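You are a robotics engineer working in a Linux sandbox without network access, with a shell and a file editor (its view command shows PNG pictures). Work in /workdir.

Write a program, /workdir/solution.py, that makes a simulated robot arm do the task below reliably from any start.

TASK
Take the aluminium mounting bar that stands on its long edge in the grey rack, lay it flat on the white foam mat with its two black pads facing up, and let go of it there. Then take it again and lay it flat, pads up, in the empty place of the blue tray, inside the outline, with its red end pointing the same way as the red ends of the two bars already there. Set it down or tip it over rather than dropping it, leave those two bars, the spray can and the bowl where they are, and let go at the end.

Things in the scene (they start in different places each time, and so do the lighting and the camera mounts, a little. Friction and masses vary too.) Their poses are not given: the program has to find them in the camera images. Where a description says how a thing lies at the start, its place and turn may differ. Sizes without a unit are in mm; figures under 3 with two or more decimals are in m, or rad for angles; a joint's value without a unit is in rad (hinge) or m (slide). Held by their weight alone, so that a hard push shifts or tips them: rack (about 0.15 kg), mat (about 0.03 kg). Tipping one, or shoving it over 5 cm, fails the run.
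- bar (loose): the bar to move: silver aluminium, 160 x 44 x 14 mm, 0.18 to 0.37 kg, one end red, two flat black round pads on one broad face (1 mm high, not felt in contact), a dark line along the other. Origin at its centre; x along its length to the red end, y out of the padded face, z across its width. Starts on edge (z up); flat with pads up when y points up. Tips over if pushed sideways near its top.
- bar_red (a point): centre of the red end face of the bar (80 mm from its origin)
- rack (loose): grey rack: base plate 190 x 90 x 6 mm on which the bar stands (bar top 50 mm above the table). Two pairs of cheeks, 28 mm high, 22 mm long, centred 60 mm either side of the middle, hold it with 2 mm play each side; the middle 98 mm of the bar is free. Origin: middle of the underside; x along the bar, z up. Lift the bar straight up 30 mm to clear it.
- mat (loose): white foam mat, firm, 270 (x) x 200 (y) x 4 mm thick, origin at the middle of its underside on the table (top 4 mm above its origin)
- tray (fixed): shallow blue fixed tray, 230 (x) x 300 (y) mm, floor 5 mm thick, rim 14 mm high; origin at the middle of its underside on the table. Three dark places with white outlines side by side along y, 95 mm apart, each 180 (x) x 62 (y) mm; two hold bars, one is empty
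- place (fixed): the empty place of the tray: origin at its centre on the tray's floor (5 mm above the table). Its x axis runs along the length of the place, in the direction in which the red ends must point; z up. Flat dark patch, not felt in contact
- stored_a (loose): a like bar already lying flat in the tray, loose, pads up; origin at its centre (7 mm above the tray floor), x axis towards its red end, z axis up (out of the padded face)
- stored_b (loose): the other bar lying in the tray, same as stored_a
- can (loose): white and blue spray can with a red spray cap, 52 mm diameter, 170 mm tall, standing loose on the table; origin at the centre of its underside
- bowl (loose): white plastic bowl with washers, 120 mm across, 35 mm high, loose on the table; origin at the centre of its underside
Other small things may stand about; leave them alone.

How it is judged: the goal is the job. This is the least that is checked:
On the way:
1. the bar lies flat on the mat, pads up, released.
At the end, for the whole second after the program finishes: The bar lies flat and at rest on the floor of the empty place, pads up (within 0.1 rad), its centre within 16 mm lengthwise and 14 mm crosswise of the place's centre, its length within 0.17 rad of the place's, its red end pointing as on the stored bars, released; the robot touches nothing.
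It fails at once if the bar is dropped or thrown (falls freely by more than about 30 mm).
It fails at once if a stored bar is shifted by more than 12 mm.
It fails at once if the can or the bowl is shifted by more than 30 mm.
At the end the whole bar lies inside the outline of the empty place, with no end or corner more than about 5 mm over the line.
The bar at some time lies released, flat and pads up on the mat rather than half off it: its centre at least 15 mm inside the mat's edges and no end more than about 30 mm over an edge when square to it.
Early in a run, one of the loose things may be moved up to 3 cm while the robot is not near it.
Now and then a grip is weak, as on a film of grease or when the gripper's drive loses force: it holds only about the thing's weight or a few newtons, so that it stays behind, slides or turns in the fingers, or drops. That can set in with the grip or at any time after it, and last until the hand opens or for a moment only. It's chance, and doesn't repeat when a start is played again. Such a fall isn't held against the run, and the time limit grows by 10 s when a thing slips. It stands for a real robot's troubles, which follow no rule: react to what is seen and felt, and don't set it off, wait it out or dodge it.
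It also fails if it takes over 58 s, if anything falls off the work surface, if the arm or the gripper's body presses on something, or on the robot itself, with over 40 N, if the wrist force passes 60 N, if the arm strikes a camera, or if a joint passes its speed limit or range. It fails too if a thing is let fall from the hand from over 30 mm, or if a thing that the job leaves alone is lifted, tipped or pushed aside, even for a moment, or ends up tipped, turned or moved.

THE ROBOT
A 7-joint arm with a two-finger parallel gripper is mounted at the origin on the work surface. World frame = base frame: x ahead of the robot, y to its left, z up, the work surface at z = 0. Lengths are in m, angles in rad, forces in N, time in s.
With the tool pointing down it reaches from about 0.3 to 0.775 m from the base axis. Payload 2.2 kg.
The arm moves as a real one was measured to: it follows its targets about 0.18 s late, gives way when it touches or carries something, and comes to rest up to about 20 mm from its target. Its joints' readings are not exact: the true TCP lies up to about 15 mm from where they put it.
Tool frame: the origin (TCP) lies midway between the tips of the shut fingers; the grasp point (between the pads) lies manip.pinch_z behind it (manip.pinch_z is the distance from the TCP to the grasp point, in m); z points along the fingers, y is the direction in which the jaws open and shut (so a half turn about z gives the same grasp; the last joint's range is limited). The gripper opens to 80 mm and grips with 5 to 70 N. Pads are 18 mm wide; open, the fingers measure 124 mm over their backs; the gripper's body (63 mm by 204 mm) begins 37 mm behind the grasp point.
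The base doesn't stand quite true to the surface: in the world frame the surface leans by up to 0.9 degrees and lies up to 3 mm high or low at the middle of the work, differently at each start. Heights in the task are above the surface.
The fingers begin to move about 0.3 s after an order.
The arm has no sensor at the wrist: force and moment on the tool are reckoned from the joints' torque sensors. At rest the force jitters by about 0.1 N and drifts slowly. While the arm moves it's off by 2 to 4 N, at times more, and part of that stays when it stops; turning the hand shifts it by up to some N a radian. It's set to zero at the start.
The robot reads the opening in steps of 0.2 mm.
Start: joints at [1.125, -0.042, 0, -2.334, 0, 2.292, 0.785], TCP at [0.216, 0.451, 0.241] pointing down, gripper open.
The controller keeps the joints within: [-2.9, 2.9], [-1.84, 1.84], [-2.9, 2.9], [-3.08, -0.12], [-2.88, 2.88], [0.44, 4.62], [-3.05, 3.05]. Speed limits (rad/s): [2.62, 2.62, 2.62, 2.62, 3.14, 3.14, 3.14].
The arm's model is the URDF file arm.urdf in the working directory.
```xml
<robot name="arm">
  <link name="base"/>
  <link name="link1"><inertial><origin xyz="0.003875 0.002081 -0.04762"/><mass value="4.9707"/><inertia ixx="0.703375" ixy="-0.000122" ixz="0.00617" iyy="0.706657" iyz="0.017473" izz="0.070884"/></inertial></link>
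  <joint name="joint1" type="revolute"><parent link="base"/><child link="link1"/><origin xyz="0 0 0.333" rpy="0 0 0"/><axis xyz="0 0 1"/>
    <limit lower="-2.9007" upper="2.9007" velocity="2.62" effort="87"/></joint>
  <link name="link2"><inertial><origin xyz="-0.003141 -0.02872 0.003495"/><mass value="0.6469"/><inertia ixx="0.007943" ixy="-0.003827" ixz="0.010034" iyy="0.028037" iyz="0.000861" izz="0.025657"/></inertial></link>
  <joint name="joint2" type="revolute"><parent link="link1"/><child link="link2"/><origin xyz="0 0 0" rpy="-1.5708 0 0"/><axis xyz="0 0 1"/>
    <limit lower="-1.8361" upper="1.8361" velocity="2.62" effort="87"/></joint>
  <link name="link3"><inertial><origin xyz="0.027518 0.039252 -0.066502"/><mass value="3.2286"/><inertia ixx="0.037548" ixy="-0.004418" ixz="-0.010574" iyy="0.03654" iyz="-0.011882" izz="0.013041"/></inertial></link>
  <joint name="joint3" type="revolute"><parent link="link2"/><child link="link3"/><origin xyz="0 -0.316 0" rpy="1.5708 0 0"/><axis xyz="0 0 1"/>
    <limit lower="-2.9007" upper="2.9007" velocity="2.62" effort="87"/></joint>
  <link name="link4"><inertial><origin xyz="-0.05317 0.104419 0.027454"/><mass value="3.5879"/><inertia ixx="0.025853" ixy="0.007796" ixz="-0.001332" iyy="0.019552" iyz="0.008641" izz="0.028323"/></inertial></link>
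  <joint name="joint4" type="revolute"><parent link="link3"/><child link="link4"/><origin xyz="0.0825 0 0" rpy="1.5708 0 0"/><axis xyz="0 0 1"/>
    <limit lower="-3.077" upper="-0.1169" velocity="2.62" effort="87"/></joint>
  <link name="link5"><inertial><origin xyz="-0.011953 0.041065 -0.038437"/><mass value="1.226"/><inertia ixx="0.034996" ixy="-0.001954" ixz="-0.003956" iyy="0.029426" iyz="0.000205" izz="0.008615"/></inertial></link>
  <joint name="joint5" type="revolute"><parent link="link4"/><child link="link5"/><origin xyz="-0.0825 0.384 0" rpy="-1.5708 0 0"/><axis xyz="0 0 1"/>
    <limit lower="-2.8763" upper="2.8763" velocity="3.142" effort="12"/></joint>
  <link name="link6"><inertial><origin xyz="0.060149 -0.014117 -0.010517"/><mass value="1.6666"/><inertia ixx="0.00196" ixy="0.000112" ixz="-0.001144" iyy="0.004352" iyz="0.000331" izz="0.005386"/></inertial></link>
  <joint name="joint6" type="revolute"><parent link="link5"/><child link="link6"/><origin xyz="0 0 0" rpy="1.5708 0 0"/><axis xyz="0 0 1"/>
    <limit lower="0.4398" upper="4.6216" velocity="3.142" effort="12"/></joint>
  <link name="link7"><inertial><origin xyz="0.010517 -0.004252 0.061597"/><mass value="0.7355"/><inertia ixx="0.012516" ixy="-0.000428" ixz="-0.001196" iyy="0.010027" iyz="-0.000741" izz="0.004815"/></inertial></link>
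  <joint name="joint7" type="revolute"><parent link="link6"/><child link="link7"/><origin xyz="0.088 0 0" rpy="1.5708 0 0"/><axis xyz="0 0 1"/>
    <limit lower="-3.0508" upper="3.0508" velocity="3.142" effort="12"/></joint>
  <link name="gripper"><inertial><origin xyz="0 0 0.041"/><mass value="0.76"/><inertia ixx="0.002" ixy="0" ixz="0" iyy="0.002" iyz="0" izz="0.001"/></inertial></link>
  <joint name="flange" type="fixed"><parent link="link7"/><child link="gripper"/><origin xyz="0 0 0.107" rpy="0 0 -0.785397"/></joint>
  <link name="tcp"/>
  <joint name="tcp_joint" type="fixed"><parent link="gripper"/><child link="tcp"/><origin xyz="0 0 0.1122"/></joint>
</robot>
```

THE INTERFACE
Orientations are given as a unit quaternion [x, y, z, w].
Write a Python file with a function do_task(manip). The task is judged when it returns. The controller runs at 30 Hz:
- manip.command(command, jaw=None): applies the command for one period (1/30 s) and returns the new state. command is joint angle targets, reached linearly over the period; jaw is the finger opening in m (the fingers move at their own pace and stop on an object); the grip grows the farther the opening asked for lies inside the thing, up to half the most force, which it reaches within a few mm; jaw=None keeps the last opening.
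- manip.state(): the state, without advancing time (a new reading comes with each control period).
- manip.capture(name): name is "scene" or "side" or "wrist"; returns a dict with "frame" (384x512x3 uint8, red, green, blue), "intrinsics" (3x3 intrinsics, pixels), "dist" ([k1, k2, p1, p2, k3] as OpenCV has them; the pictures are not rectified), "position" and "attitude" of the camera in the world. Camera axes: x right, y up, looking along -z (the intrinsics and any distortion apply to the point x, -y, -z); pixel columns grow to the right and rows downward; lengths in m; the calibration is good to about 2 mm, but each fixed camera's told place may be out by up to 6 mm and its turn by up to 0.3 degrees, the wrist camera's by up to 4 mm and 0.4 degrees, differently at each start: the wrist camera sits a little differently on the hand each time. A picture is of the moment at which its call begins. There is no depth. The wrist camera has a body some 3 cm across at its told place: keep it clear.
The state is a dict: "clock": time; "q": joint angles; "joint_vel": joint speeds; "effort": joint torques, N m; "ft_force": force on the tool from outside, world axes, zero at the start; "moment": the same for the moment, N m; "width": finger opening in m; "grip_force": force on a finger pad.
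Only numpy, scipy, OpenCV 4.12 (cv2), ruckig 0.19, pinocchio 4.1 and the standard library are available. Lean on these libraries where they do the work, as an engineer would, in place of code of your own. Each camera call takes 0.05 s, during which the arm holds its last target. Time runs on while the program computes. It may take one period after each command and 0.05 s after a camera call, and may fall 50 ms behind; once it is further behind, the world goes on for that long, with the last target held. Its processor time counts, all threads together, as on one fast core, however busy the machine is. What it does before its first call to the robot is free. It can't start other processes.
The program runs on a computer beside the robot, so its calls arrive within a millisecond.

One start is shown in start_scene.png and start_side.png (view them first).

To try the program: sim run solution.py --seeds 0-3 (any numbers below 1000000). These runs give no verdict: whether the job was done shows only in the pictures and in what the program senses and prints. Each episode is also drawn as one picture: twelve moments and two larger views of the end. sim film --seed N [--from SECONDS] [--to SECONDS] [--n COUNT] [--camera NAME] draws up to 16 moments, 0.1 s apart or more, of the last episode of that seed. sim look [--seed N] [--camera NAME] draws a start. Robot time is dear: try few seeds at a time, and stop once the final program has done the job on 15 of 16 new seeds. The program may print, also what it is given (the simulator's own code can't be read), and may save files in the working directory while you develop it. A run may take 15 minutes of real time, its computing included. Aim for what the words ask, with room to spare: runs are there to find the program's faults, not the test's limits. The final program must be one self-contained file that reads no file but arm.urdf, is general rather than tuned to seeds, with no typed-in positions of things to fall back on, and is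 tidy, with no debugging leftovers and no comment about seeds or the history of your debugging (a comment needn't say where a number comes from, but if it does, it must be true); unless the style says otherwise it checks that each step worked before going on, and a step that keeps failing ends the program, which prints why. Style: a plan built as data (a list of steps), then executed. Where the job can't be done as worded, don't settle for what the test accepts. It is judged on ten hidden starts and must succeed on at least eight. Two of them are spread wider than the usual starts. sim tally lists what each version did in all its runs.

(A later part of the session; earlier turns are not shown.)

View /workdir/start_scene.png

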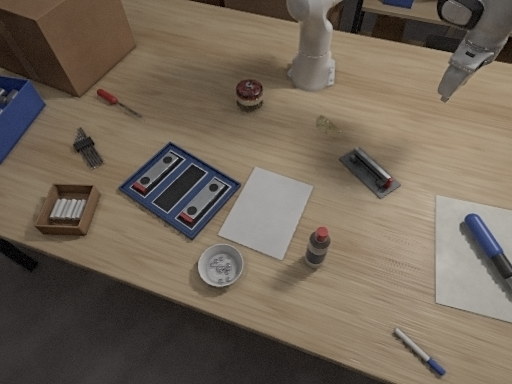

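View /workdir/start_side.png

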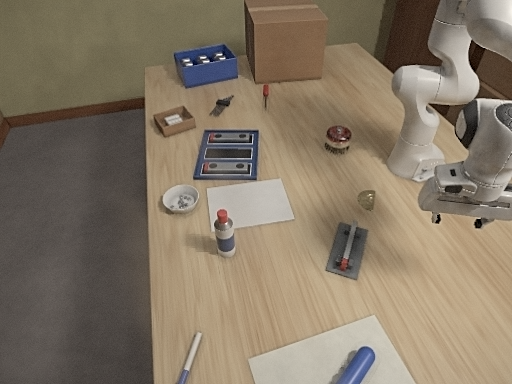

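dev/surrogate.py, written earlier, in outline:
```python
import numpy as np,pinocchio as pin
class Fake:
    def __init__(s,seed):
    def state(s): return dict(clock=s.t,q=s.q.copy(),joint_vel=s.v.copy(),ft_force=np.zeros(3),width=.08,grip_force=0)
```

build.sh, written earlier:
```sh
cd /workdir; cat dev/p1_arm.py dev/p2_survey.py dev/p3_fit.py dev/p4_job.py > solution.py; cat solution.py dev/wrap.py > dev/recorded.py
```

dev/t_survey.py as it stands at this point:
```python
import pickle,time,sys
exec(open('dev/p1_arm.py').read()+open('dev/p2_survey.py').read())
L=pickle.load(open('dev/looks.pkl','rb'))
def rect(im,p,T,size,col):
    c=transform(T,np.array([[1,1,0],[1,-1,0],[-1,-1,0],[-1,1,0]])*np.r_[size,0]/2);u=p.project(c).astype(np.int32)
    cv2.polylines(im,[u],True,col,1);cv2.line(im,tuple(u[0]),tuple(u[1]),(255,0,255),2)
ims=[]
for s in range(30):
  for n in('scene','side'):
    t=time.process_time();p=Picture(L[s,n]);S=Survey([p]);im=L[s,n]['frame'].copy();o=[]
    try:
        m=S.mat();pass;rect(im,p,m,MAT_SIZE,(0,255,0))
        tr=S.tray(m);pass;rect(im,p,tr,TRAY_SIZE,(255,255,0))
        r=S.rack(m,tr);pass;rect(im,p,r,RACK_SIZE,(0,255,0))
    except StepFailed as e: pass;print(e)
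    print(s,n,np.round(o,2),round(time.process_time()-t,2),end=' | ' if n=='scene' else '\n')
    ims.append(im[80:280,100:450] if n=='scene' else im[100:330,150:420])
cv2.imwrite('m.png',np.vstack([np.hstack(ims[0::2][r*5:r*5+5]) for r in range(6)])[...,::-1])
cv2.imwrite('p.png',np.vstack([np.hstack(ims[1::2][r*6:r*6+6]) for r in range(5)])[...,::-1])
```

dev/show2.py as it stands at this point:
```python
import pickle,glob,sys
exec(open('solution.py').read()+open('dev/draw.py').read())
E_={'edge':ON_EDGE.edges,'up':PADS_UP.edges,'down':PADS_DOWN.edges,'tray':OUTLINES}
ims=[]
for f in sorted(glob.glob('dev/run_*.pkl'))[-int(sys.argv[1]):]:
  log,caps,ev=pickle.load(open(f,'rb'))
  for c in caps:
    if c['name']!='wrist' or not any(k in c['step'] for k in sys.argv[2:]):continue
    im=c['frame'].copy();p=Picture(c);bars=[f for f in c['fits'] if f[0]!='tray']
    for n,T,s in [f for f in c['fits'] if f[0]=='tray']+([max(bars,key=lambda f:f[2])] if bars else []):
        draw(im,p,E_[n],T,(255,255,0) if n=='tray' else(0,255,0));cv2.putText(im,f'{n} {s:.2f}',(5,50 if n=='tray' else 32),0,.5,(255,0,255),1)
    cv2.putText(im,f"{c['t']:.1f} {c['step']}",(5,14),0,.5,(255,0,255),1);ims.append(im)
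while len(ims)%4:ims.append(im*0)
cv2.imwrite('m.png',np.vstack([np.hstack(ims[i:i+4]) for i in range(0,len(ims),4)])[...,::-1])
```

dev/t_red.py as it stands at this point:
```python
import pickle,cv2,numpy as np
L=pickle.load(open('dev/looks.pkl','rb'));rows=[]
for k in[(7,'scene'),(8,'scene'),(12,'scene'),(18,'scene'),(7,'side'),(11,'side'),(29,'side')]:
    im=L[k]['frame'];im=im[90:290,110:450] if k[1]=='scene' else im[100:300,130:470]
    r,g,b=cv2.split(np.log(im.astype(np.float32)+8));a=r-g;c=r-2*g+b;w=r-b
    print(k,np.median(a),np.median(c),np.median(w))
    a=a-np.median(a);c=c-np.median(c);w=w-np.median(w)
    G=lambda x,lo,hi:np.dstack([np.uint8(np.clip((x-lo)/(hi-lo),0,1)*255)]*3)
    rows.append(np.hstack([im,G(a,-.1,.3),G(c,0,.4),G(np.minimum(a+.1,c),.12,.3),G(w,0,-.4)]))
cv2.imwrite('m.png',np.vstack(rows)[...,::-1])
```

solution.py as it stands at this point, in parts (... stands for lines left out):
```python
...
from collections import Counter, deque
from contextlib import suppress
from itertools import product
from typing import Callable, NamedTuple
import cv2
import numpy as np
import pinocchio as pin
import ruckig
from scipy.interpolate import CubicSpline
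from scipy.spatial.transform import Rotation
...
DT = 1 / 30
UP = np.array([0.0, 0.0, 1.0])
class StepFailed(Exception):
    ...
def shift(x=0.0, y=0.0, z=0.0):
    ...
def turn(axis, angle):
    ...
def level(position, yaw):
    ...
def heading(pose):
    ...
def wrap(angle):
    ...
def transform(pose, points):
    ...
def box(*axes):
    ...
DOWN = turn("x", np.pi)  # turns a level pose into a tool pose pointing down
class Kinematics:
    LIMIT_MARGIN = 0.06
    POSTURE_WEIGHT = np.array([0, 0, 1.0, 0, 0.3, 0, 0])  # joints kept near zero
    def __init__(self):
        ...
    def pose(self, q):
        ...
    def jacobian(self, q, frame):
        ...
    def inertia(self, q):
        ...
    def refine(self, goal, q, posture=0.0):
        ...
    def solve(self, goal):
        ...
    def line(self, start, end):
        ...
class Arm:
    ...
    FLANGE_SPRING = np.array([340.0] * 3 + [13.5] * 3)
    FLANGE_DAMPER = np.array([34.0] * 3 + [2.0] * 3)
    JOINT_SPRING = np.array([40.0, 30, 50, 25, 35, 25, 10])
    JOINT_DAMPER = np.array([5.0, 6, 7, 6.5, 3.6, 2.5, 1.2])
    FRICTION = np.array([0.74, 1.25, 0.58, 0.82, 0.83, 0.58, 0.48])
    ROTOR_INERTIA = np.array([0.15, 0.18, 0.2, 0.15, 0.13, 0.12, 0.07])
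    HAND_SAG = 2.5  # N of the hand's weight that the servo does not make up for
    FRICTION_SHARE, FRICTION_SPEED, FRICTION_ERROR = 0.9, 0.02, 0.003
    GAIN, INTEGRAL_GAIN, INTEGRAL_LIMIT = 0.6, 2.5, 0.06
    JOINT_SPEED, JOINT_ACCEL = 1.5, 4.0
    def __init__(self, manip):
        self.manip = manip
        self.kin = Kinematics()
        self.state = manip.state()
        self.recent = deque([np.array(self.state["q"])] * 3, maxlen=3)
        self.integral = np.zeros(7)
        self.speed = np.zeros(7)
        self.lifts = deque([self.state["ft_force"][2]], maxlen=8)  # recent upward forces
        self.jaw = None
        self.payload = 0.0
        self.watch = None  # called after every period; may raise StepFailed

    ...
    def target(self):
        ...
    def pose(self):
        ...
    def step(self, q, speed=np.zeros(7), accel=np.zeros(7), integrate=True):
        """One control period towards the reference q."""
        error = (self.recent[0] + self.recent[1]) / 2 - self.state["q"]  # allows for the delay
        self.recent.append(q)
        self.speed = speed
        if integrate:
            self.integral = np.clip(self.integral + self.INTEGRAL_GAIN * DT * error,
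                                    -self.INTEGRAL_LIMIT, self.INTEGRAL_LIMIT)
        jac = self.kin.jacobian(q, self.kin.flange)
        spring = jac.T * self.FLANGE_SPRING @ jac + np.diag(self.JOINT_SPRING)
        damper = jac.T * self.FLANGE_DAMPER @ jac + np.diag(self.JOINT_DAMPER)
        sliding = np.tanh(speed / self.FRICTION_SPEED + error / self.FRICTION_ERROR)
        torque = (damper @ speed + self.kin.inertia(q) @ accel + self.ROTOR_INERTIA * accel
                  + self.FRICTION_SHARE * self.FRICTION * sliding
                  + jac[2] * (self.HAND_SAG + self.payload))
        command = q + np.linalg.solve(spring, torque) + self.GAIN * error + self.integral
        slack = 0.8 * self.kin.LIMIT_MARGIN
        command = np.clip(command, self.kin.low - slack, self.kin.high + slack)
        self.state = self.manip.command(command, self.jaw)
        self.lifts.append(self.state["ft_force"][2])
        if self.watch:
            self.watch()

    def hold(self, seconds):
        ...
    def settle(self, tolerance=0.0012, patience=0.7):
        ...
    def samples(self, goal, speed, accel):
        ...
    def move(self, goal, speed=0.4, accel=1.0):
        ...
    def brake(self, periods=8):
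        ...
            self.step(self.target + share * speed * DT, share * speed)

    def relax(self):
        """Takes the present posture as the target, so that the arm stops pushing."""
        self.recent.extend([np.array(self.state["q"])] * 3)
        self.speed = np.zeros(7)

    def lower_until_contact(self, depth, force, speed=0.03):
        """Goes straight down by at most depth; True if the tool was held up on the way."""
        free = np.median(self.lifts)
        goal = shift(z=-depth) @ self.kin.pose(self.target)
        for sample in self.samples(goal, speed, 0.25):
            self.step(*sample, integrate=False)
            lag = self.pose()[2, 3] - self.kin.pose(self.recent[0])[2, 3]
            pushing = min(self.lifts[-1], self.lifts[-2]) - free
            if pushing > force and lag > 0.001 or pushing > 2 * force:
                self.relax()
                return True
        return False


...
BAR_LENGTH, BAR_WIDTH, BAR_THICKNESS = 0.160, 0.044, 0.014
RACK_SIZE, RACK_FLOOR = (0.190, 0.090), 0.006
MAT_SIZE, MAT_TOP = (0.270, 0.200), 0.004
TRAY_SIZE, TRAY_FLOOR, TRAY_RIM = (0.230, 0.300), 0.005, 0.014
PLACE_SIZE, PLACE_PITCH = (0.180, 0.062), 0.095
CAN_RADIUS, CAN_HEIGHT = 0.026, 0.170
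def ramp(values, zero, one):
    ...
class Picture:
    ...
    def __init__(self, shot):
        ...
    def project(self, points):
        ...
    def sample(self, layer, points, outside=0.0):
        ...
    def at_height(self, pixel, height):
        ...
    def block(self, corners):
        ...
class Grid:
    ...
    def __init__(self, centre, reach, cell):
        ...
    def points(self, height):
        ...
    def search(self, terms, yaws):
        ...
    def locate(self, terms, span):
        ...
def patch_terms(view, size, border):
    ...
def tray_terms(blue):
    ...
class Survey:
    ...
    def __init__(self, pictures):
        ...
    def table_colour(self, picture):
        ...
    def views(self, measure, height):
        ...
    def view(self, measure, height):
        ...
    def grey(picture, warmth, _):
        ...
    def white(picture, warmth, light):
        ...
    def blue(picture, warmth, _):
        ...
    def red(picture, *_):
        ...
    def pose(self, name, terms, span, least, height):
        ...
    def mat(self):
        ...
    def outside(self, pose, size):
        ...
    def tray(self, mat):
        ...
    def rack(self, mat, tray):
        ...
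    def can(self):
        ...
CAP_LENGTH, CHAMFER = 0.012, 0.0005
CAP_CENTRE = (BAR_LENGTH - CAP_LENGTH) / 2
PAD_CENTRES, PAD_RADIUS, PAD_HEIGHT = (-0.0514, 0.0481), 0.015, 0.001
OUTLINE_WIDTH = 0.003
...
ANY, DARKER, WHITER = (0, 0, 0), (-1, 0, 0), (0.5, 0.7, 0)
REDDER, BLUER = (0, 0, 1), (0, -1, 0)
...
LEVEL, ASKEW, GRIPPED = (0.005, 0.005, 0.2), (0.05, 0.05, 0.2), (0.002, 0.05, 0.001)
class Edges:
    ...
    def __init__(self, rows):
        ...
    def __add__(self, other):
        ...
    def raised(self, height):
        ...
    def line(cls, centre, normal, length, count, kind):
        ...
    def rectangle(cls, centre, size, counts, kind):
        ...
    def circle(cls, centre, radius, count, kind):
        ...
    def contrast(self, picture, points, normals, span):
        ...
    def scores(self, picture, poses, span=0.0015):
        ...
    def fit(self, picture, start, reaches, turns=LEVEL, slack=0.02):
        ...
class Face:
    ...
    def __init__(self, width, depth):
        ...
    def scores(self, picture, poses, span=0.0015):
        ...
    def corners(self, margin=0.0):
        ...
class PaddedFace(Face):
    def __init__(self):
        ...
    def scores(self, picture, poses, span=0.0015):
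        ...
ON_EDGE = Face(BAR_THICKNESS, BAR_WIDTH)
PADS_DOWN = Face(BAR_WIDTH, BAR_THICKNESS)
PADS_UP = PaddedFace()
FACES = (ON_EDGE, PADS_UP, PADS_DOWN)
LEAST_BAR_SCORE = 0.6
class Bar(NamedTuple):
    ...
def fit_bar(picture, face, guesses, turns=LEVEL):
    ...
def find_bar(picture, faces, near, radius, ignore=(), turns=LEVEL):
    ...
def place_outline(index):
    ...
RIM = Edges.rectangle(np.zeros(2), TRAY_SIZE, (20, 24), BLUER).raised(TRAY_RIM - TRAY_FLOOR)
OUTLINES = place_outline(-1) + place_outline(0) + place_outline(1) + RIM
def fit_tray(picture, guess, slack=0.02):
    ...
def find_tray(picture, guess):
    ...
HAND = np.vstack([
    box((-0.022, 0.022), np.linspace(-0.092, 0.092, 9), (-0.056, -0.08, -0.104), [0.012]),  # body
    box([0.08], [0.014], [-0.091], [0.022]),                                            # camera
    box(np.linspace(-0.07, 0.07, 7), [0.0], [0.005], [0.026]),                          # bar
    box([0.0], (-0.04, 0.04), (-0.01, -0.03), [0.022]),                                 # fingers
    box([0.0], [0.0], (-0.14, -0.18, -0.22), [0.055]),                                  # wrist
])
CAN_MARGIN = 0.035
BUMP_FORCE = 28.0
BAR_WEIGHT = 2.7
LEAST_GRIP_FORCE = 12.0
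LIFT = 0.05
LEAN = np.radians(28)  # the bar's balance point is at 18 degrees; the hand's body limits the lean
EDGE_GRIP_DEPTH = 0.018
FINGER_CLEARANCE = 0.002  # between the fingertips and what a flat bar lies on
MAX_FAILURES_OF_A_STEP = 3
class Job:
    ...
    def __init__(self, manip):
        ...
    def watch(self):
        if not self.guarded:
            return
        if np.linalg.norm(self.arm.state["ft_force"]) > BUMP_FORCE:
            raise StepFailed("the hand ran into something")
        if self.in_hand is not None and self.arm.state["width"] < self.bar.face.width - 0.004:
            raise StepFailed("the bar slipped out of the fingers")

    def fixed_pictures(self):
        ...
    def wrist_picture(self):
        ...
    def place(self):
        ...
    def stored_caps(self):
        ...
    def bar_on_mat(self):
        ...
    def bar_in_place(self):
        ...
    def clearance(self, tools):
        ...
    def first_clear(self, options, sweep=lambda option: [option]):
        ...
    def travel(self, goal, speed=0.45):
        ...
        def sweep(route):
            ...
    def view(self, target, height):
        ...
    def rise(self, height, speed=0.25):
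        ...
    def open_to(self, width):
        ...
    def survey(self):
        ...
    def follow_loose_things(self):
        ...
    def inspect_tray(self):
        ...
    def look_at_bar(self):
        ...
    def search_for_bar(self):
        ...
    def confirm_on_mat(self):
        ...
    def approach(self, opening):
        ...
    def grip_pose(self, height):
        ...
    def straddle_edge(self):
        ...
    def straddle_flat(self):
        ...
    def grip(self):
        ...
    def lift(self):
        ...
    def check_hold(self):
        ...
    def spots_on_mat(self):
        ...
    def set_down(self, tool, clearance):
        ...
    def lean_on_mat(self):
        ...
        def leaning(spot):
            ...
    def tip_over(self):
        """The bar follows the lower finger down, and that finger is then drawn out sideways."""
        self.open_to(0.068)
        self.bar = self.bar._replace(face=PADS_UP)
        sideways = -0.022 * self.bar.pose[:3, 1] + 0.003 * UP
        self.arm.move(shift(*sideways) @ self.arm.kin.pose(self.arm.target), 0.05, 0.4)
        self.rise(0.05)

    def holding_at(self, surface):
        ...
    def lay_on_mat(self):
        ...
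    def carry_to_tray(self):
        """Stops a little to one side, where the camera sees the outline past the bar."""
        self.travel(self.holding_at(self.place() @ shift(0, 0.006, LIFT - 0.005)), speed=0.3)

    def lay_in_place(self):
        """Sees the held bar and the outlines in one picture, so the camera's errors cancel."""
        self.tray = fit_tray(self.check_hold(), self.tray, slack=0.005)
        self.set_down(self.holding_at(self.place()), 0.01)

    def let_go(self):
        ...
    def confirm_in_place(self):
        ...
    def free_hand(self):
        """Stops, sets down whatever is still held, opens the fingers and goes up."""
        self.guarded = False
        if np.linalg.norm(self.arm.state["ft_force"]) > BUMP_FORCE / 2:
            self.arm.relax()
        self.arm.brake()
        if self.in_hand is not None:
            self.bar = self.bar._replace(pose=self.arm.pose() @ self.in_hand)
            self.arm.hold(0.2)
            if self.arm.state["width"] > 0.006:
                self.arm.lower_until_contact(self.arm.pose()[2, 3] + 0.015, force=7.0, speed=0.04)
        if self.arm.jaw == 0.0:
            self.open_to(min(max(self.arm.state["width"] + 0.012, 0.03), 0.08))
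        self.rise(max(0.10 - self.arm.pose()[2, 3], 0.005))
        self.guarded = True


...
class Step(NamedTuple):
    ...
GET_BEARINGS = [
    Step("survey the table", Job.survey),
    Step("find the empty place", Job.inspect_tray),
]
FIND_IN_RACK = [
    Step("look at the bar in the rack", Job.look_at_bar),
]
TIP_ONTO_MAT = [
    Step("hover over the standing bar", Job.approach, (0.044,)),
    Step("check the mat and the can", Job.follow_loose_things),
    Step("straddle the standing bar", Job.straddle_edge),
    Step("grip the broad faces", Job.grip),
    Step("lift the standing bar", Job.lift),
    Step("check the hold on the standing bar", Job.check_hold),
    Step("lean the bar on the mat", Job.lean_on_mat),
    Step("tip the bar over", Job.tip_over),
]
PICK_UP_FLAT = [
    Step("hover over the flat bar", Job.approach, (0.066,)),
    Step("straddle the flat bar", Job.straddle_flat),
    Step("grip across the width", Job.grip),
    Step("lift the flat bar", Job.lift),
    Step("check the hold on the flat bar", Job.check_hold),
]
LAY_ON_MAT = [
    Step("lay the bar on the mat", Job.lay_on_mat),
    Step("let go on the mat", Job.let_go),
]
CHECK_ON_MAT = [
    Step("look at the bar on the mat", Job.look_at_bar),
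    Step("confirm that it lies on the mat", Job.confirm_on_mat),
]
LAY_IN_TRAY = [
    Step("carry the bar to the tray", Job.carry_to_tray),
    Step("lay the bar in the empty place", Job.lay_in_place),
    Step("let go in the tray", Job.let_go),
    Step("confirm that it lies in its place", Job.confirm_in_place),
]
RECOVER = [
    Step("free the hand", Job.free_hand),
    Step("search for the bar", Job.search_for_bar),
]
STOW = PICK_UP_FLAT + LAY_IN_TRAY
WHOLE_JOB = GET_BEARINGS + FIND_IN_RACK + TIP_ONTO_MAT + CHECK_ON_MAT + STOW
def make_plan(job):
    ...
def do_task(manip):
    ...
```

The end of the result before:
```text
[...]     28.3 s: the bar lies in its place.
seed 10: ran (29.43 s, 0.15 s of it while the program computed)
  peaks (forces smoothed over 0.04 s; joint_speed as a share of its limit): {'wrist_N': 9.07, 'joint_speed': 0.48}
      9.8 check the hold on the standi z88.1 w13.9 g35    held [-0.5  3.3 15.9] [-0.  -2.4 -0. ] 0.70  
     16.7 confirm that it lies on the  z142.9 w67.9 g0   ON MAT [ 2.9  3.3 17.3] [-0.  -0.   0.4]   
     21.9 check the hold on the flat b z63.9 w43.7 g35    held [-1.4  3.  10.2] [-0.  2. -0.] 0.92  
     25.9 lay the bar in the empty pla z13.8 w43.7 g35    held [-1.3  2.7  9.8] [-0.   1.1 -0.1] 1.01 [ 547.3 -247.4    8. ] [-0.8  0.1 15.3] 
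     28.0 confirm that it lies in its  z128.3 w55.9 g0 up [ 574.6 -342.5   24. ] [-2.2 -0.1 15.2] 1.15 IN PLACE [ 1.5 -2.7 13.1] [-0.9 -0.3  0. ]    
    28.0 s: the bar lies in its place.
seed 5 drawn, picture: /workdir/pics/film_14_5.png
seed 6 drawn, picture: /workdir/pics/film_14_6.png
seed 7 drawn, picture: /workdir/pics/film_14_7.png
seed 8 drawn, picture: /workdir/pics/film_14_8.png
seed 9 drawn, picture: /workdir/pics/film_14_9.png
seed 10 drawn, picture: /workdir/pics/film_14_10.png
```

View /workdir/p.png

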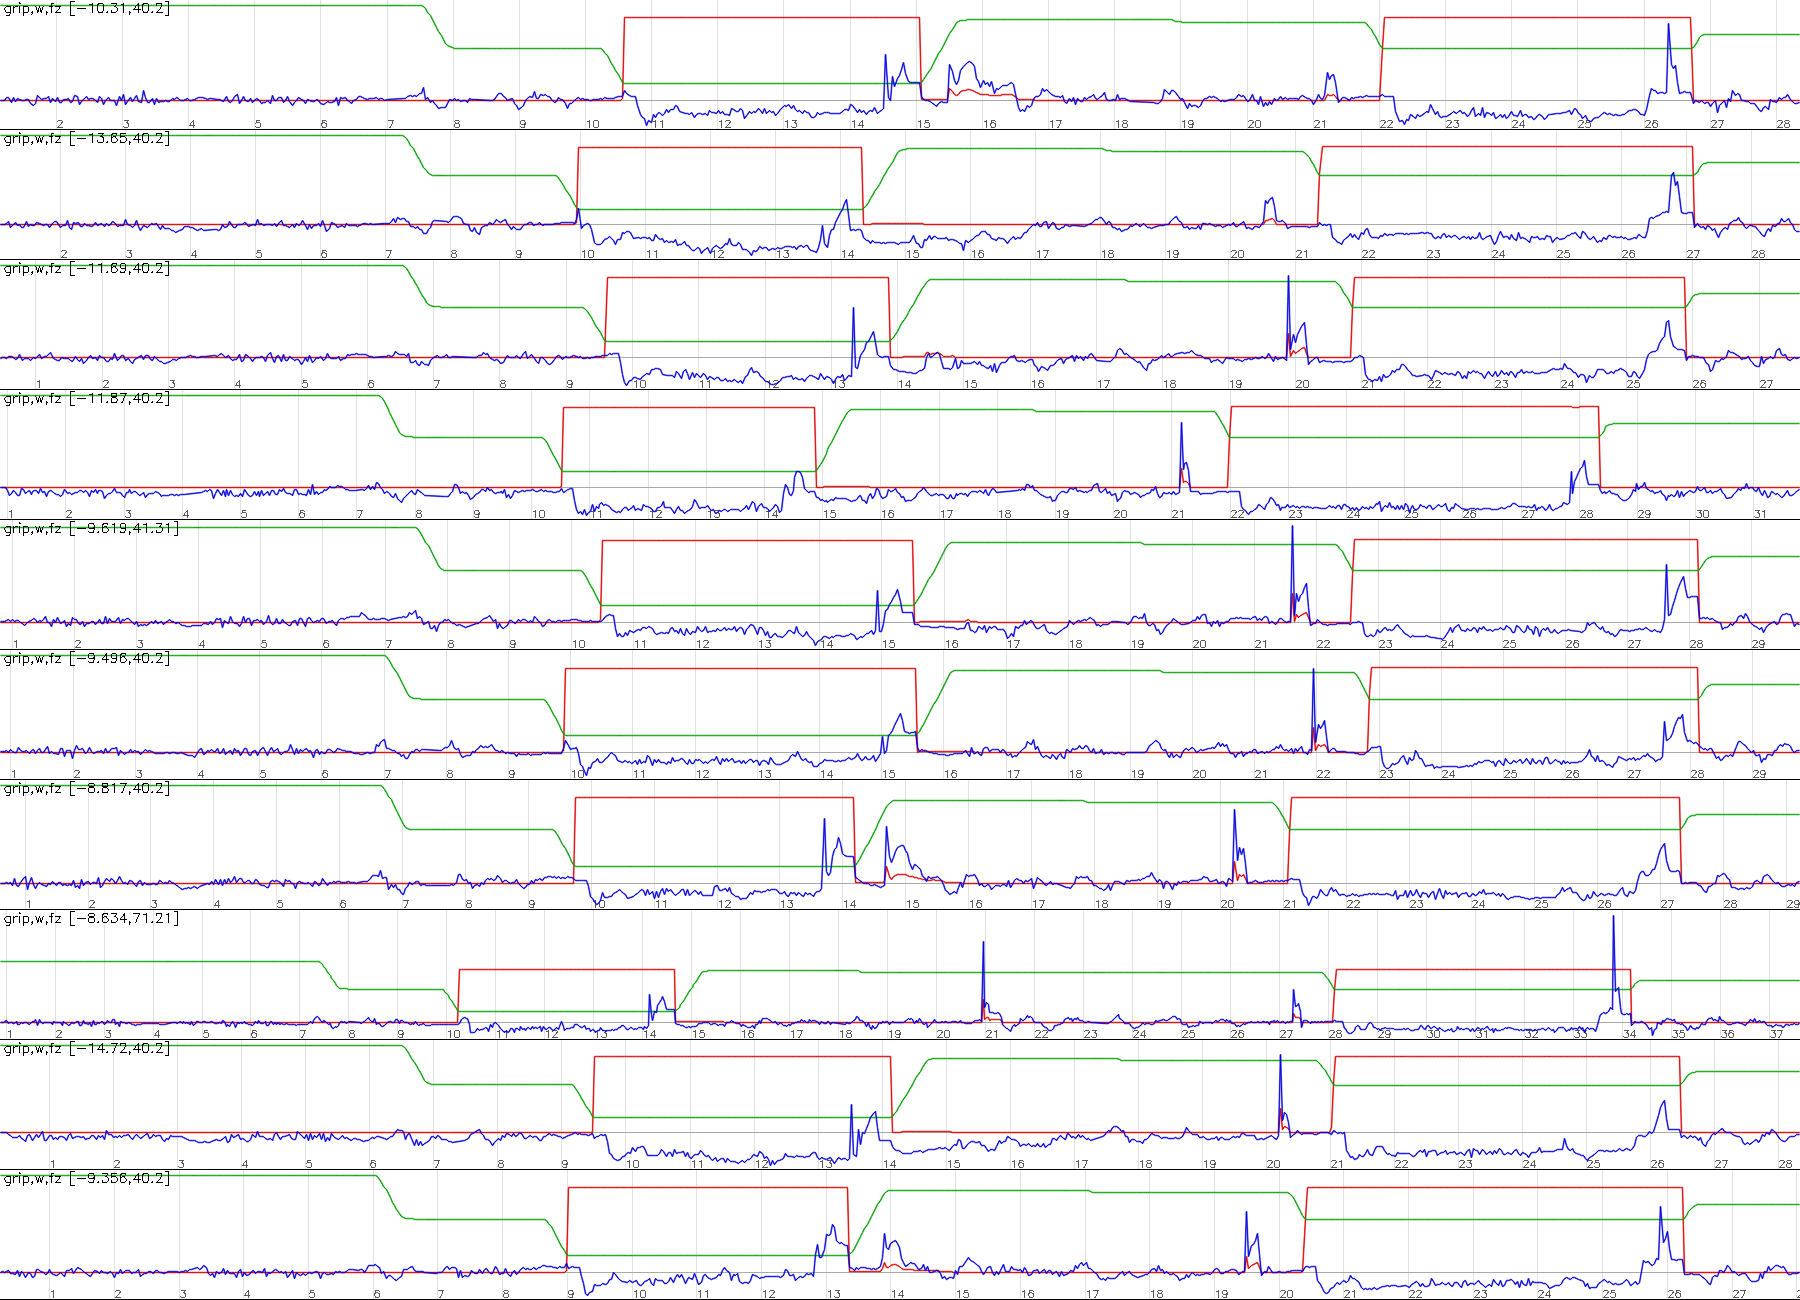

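```bash
cd /workdir; python3 dev/show2.py 6 "lay the bar" "in its place" "search"
```

View /workdir/m.png

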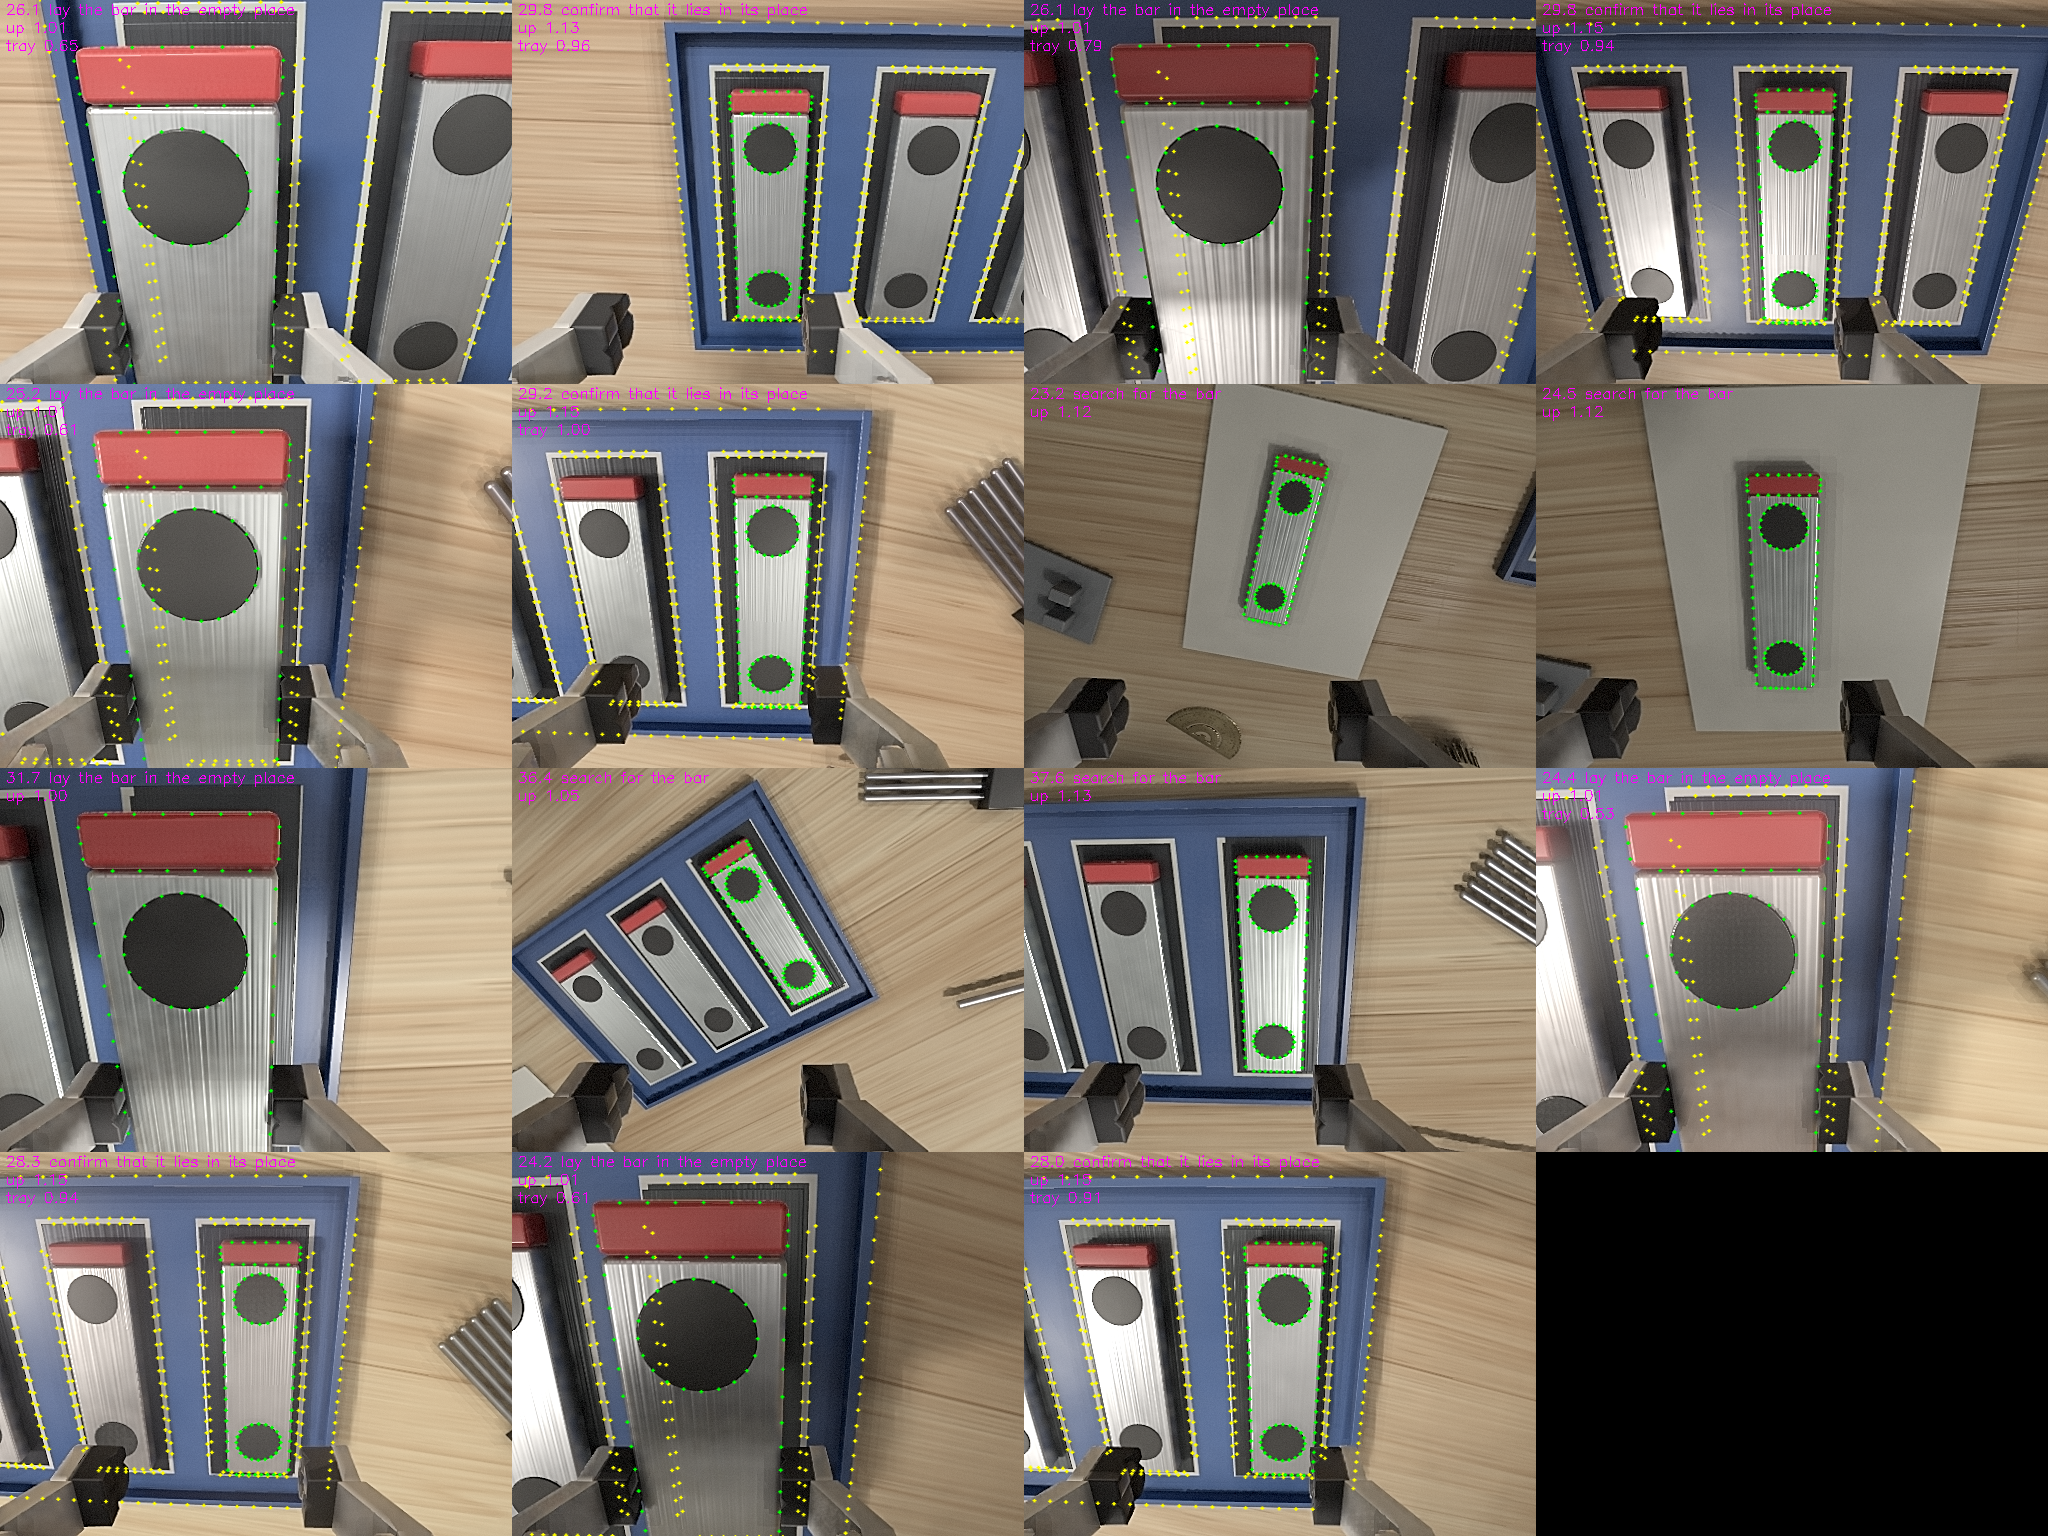

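```bash
cd /workdir; python3 - <<'E'
s=open('dev/p4_job.py').read()
s=s.replace('''        if not self.guarded:
            return
        if np.linalg.norm(self.arm.state["ft_force"]) > BUMP_FORCE:''','''        if not self.guarded:
            return
        if min(np.linalg.norm(force) for force in list(self.arm.forces)[-2:]) > BUMP_FORCE:''')
s=s.replace("self.open_to(0.068)","self.open_to(0.054)").replace("-0.022 * self.bar","-0.026 * self.bar").replace("(0.066,)","(0.060,)")
s=s.replace('''        self.tray = fit_tray(self.check_hold(), self.tray, slack=0.005)
''','''        picture = self.check_hold()
        with suppress(StepFailed):  # if too little of the tray shows, the earlier look stands
            self.tray = fit_tray(picture, self.tray, slack=0.005)
''')
s=s.replace('''        """Stops a little to one side, where the camera sees the outline past the bar."""
''','').replace("shift(0, 0.006, LIFT - 0.005)","shift(z=LIFT - 0.005)")
s=s.replace("force=7.0, speed=0.04","force=7.0, speed=0.03")
open('dev/p4_job.py','w').write(s)
s=open('dev/p1_arm.py').read()
s=s.replace('self.lifts = deque([self.state["ft_force"][2]], maxlen=8)  # recent upward forces','self.forces = deque([self.state["ft_force"]] * 8, maxlen=8)').replace('self.lifts.append(self.state["ft_force"][2])','self.forces.append(self.state["ft_force"])')
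s=s.replace("np.median(self.lifts)","np.median(self.forces, 0)[2]").replace("min(self.lifts[-1], self.lifts[-2])","min(self.forces[-1][2], self.forces[-2][2])").replace("force, speed=0.03","force, speed=0.02")
open('dev/p1_arm.py','w').write(s)
E
sh dev/build.sh; cat > dev/t3.py <<'E'
import pickle,glob,sys
exec(open('solution.py').read()+open('dev/draw.py').read())
from surrogate import Fake
L=pickle.load(open('dev/looks.pkl','rb'));J=Job(Fake(0));K=J.arm.kin
for s in range(30):
    S=Survey([Picture(L[s,'scene'])]);J.mat=S.mat();J.tray=S.tray(J.mat);r=S.rack(J.mat,J.tray)
    cap=cv2.blur(S.view(S.red,.158),(7,7))*(S.grid.xy[...,0]>.6)*(S.grid.xy[...,1]>0)*S.outside(r@shift(.03),(.3,.2));_,_,_,(c,w)=cv2.minMaxLoc(cap);J.can=S.grid.xy[w,c]
    if abs(wrap(heading(J.tray)))>1.57:J.tray=J.tray@turn('z',np.pi)
    g=r@shift(z=.026)@DOWN;sp=J.spots_on_mat()
    lean=lambda spot:spot @ shift(y=BAR_WIDTH / 2) @ turn("x", LEAN)@ shift(0, BAR_THICKNESS / 2, BAR_WIDTH - EDGE_GRIP_DEPTH) @ DOWN
    cl=[J.clearance([p@DOWN,lean(p),shift(z=.05)@lean(p)]) for p in sp];i=int(np.argmax(np.array(cl)>.035))
    a,b=K.solve(shift(z=.05)@g),K.solve(shift(z=.055)@lean(sp[i]))
    print(s,J.can.round(2),'rack',round(J.clearance([g]),3),'mat',i,round(cl[i],3),'carry',round(J.clearance([K.pose(q) for q in K.line(a,b)(np.linspace(0,1,20))]),3),b.round(2))
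bad=0;rng=np.random.default_rng(0)
for rad in(.3,.35,.45,.6,.72,.77,.79):
    row=''
    for yaw in np.radians(np.arange(-180,180,10)):
        row+='.' if K.solve(level((rad*np.cos(.4),rad*np.sin(.4),.02),.4+yaw)@DOWN) is not None else 'X'
    print(rad,row,[K.solve(level((rad,0,z),0)@DOWN) is not None for z in(.1,.2,.3,.36)],K.solve(lean(level((rad,0,0),0))) is not None)
E
python3 dev/t3.py
```

```text
0 [0.74 0.3 ] rack 0.179 mat 0 0.07 carry 0.074 [ 0.06  0.59  0.17 -1.92  0.7   2.54  0.5 ]
1 [0.7  0.26] rack 0.074 mat 0 0.118 carry 0.05 [-0.07  0.48  0.12 -2.07  0.68  2.42  0.2 ]
2 [0.73 0.27] rack 0.112 mat 0 0.141 carry 0.08 [-0.02  0.42  0.13 -2.19  0.81  2.53  0.26]
3 [0.73 0.24] rack 0.145 mat 0 0.118 carry 0.094 [ 0.11  0.36  0.12 -2.29  0.9   2.57  0.21]
4 [0.72 0.2 ] rack 0.21 mat 0 0.099 carry 0.092 [ 0.1   0.36  0.12 -2.29  0.87  2.55  0.2 ]
5 [0.68 0.25] rack 0.124 mat 0 0.214 carry 0.117 [-0.14  0.25  0.08 -2.45  0.87  2.51  0.02]
6 [0.69 0.22] rack 0.231 mat 0 0.142 carry 0.045 [-0.26  0.66  0.11 -1.75  0.51  2.2   0.17]
7 [0.68 0.38] rack 0.116 mat 0 0.043 carry 0.003 [ 0.11  0.69  0.16 -1.75  0.61  2.45  0.54]
8 [0.74 0.2 ] rack 0.235 mat 0 0.165 carry 0.15 [ 0.02  0.27  0.09 -2.42  0.94  2.56  0.1 ]
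9 [0.74 0.2 ] rack 0.201 mat 0 0.134 carry 0.095 [-0.08  0.39  0.12 -2.23  0.83  2.53  0.21]
10 [0.68 0.23] rack 0.155 mat 0 0.157 carry 0.122 [ 0.31  0.19  0.06 -2.56  1.19  2.67  0.09]
11 [0.71 0.26] rack 0.143 mat 0 0.045 carry 0.033 [-0.05  0.65  0.14 -1.8   0.6   2.38  0.39]
12 [0.76 0.26] rack 0.271 mat 0 0.096 carry 0.08 [ 0.01  0.56  0.15 -1.97  0.7   2.49  0.39]
13 [0.84 0.25] rack 0.311 mat 0 0.07 carry 0.07 [ 0.09  0.74  0.14 -1.64  0.55  2.32  0.44]
14 [0.7 0.3] rack 0.177 mat 0 0.216 carry 0.152 [ 0.3   0.15  0.05 -2.61  1.26  2.69  0.06]
15 [0.72 0.2 ] rack 0.117 mat 0 0.22 carry 0.1 [ 0.06  0.15  0.05 -2.61  0.95  2.53 -0.06]
16 [0.75 0.2 ] rack 0.302 mat 0 0.2 carry 0.154 [-0.22  0.4   0.1  -2.2   0.66  2.37  0.05]
17 [0.72 0.19] rack 0.059 mat 0 0.154 carry 0.048 [-0.08  0.31  0.09 -2.36  0.83  2.5   0.08]
18 [0.74 0.26] rack 0.257 mat 0 0.093 carry 0.093 [ 0.02  0.51  0.13 -2.04  0.7   2.45  0.28]
19 [0.74 0.19] rack 0.184 mat 0 0.199 carry 0.165 [ 0.31  0.2   0.07 -2.55  1.16  2.66  0.09]
20 [0.67 0.24] rack 0.184 mat 0 0.058 carry 0.068 [-0.02  0.48  0.13 -2.09  0.73  2.48  0.27]
21 [0.72 0.22] rack 0.234 mat 0 0.106 carry 0.061 [-0.14  0.55  0.12 -1.95  0.6   2.33  0.18]
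22 [0.77 0.25] rack 0.135 mat 0 0.121 carry 0.087 [ 0.08  0.44  0.15 -2.17  0.87  2.62  0.37]
23 [0.79 0.3 ] rack 0.251 mat 0 0.091 carry 0.072 [ 0.03  0.66  0.16 -1.81  0.63  2.46  0.5 ]
24 [0.74 0.26] rack 0.24 mat 0 0.193 carry 0.174 [ 0.22  0.23  0.08 -2.49  1.07  2.63  0.11]
25 [0.74 0.2 ] rack 0.105 mat 0 0.213 carry 0.101 [-0.12  0.26  0.08 -2.43  0.82  2.48  0.  ]
26 [0.73 0.26] rack 0.199 mat 0 0.054 carry 0.067 [-0.02  0.62  0.14 -1.86  0.63  2.42  0.39]
27 [0.75 0.26] rack 0.189 mat 0 0.074 carry 0.073 [ 0.    0.57  0.16 -1.95  0.7   2.51  0.44]
28 [0.79 0.24] rack 0.274 mat 0 0.096 carry 0.096 [ 0.07  0.54  0.14 -1.99  0.68  2.44  0.31]
29 [0.73 0.3 ] rack 0.087 mat 0 0.18 carry 0.07 [-0.15  0.51  0.12 -2.02  0.64  2.38  0.19]
0.3 .................................... [False, True, True, True] True
0.35 .................................... [True, True, True, True] True
0.45 .................................... [True, True, True, True] True
0.6 .................................... [True, True, True, True] True
0.72 .................................... [True, True, True, True] True
0.77 ....XX.............................. [True, True, True, False] True
0.79 ....XX.............................. [True, True, False, False] True
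```

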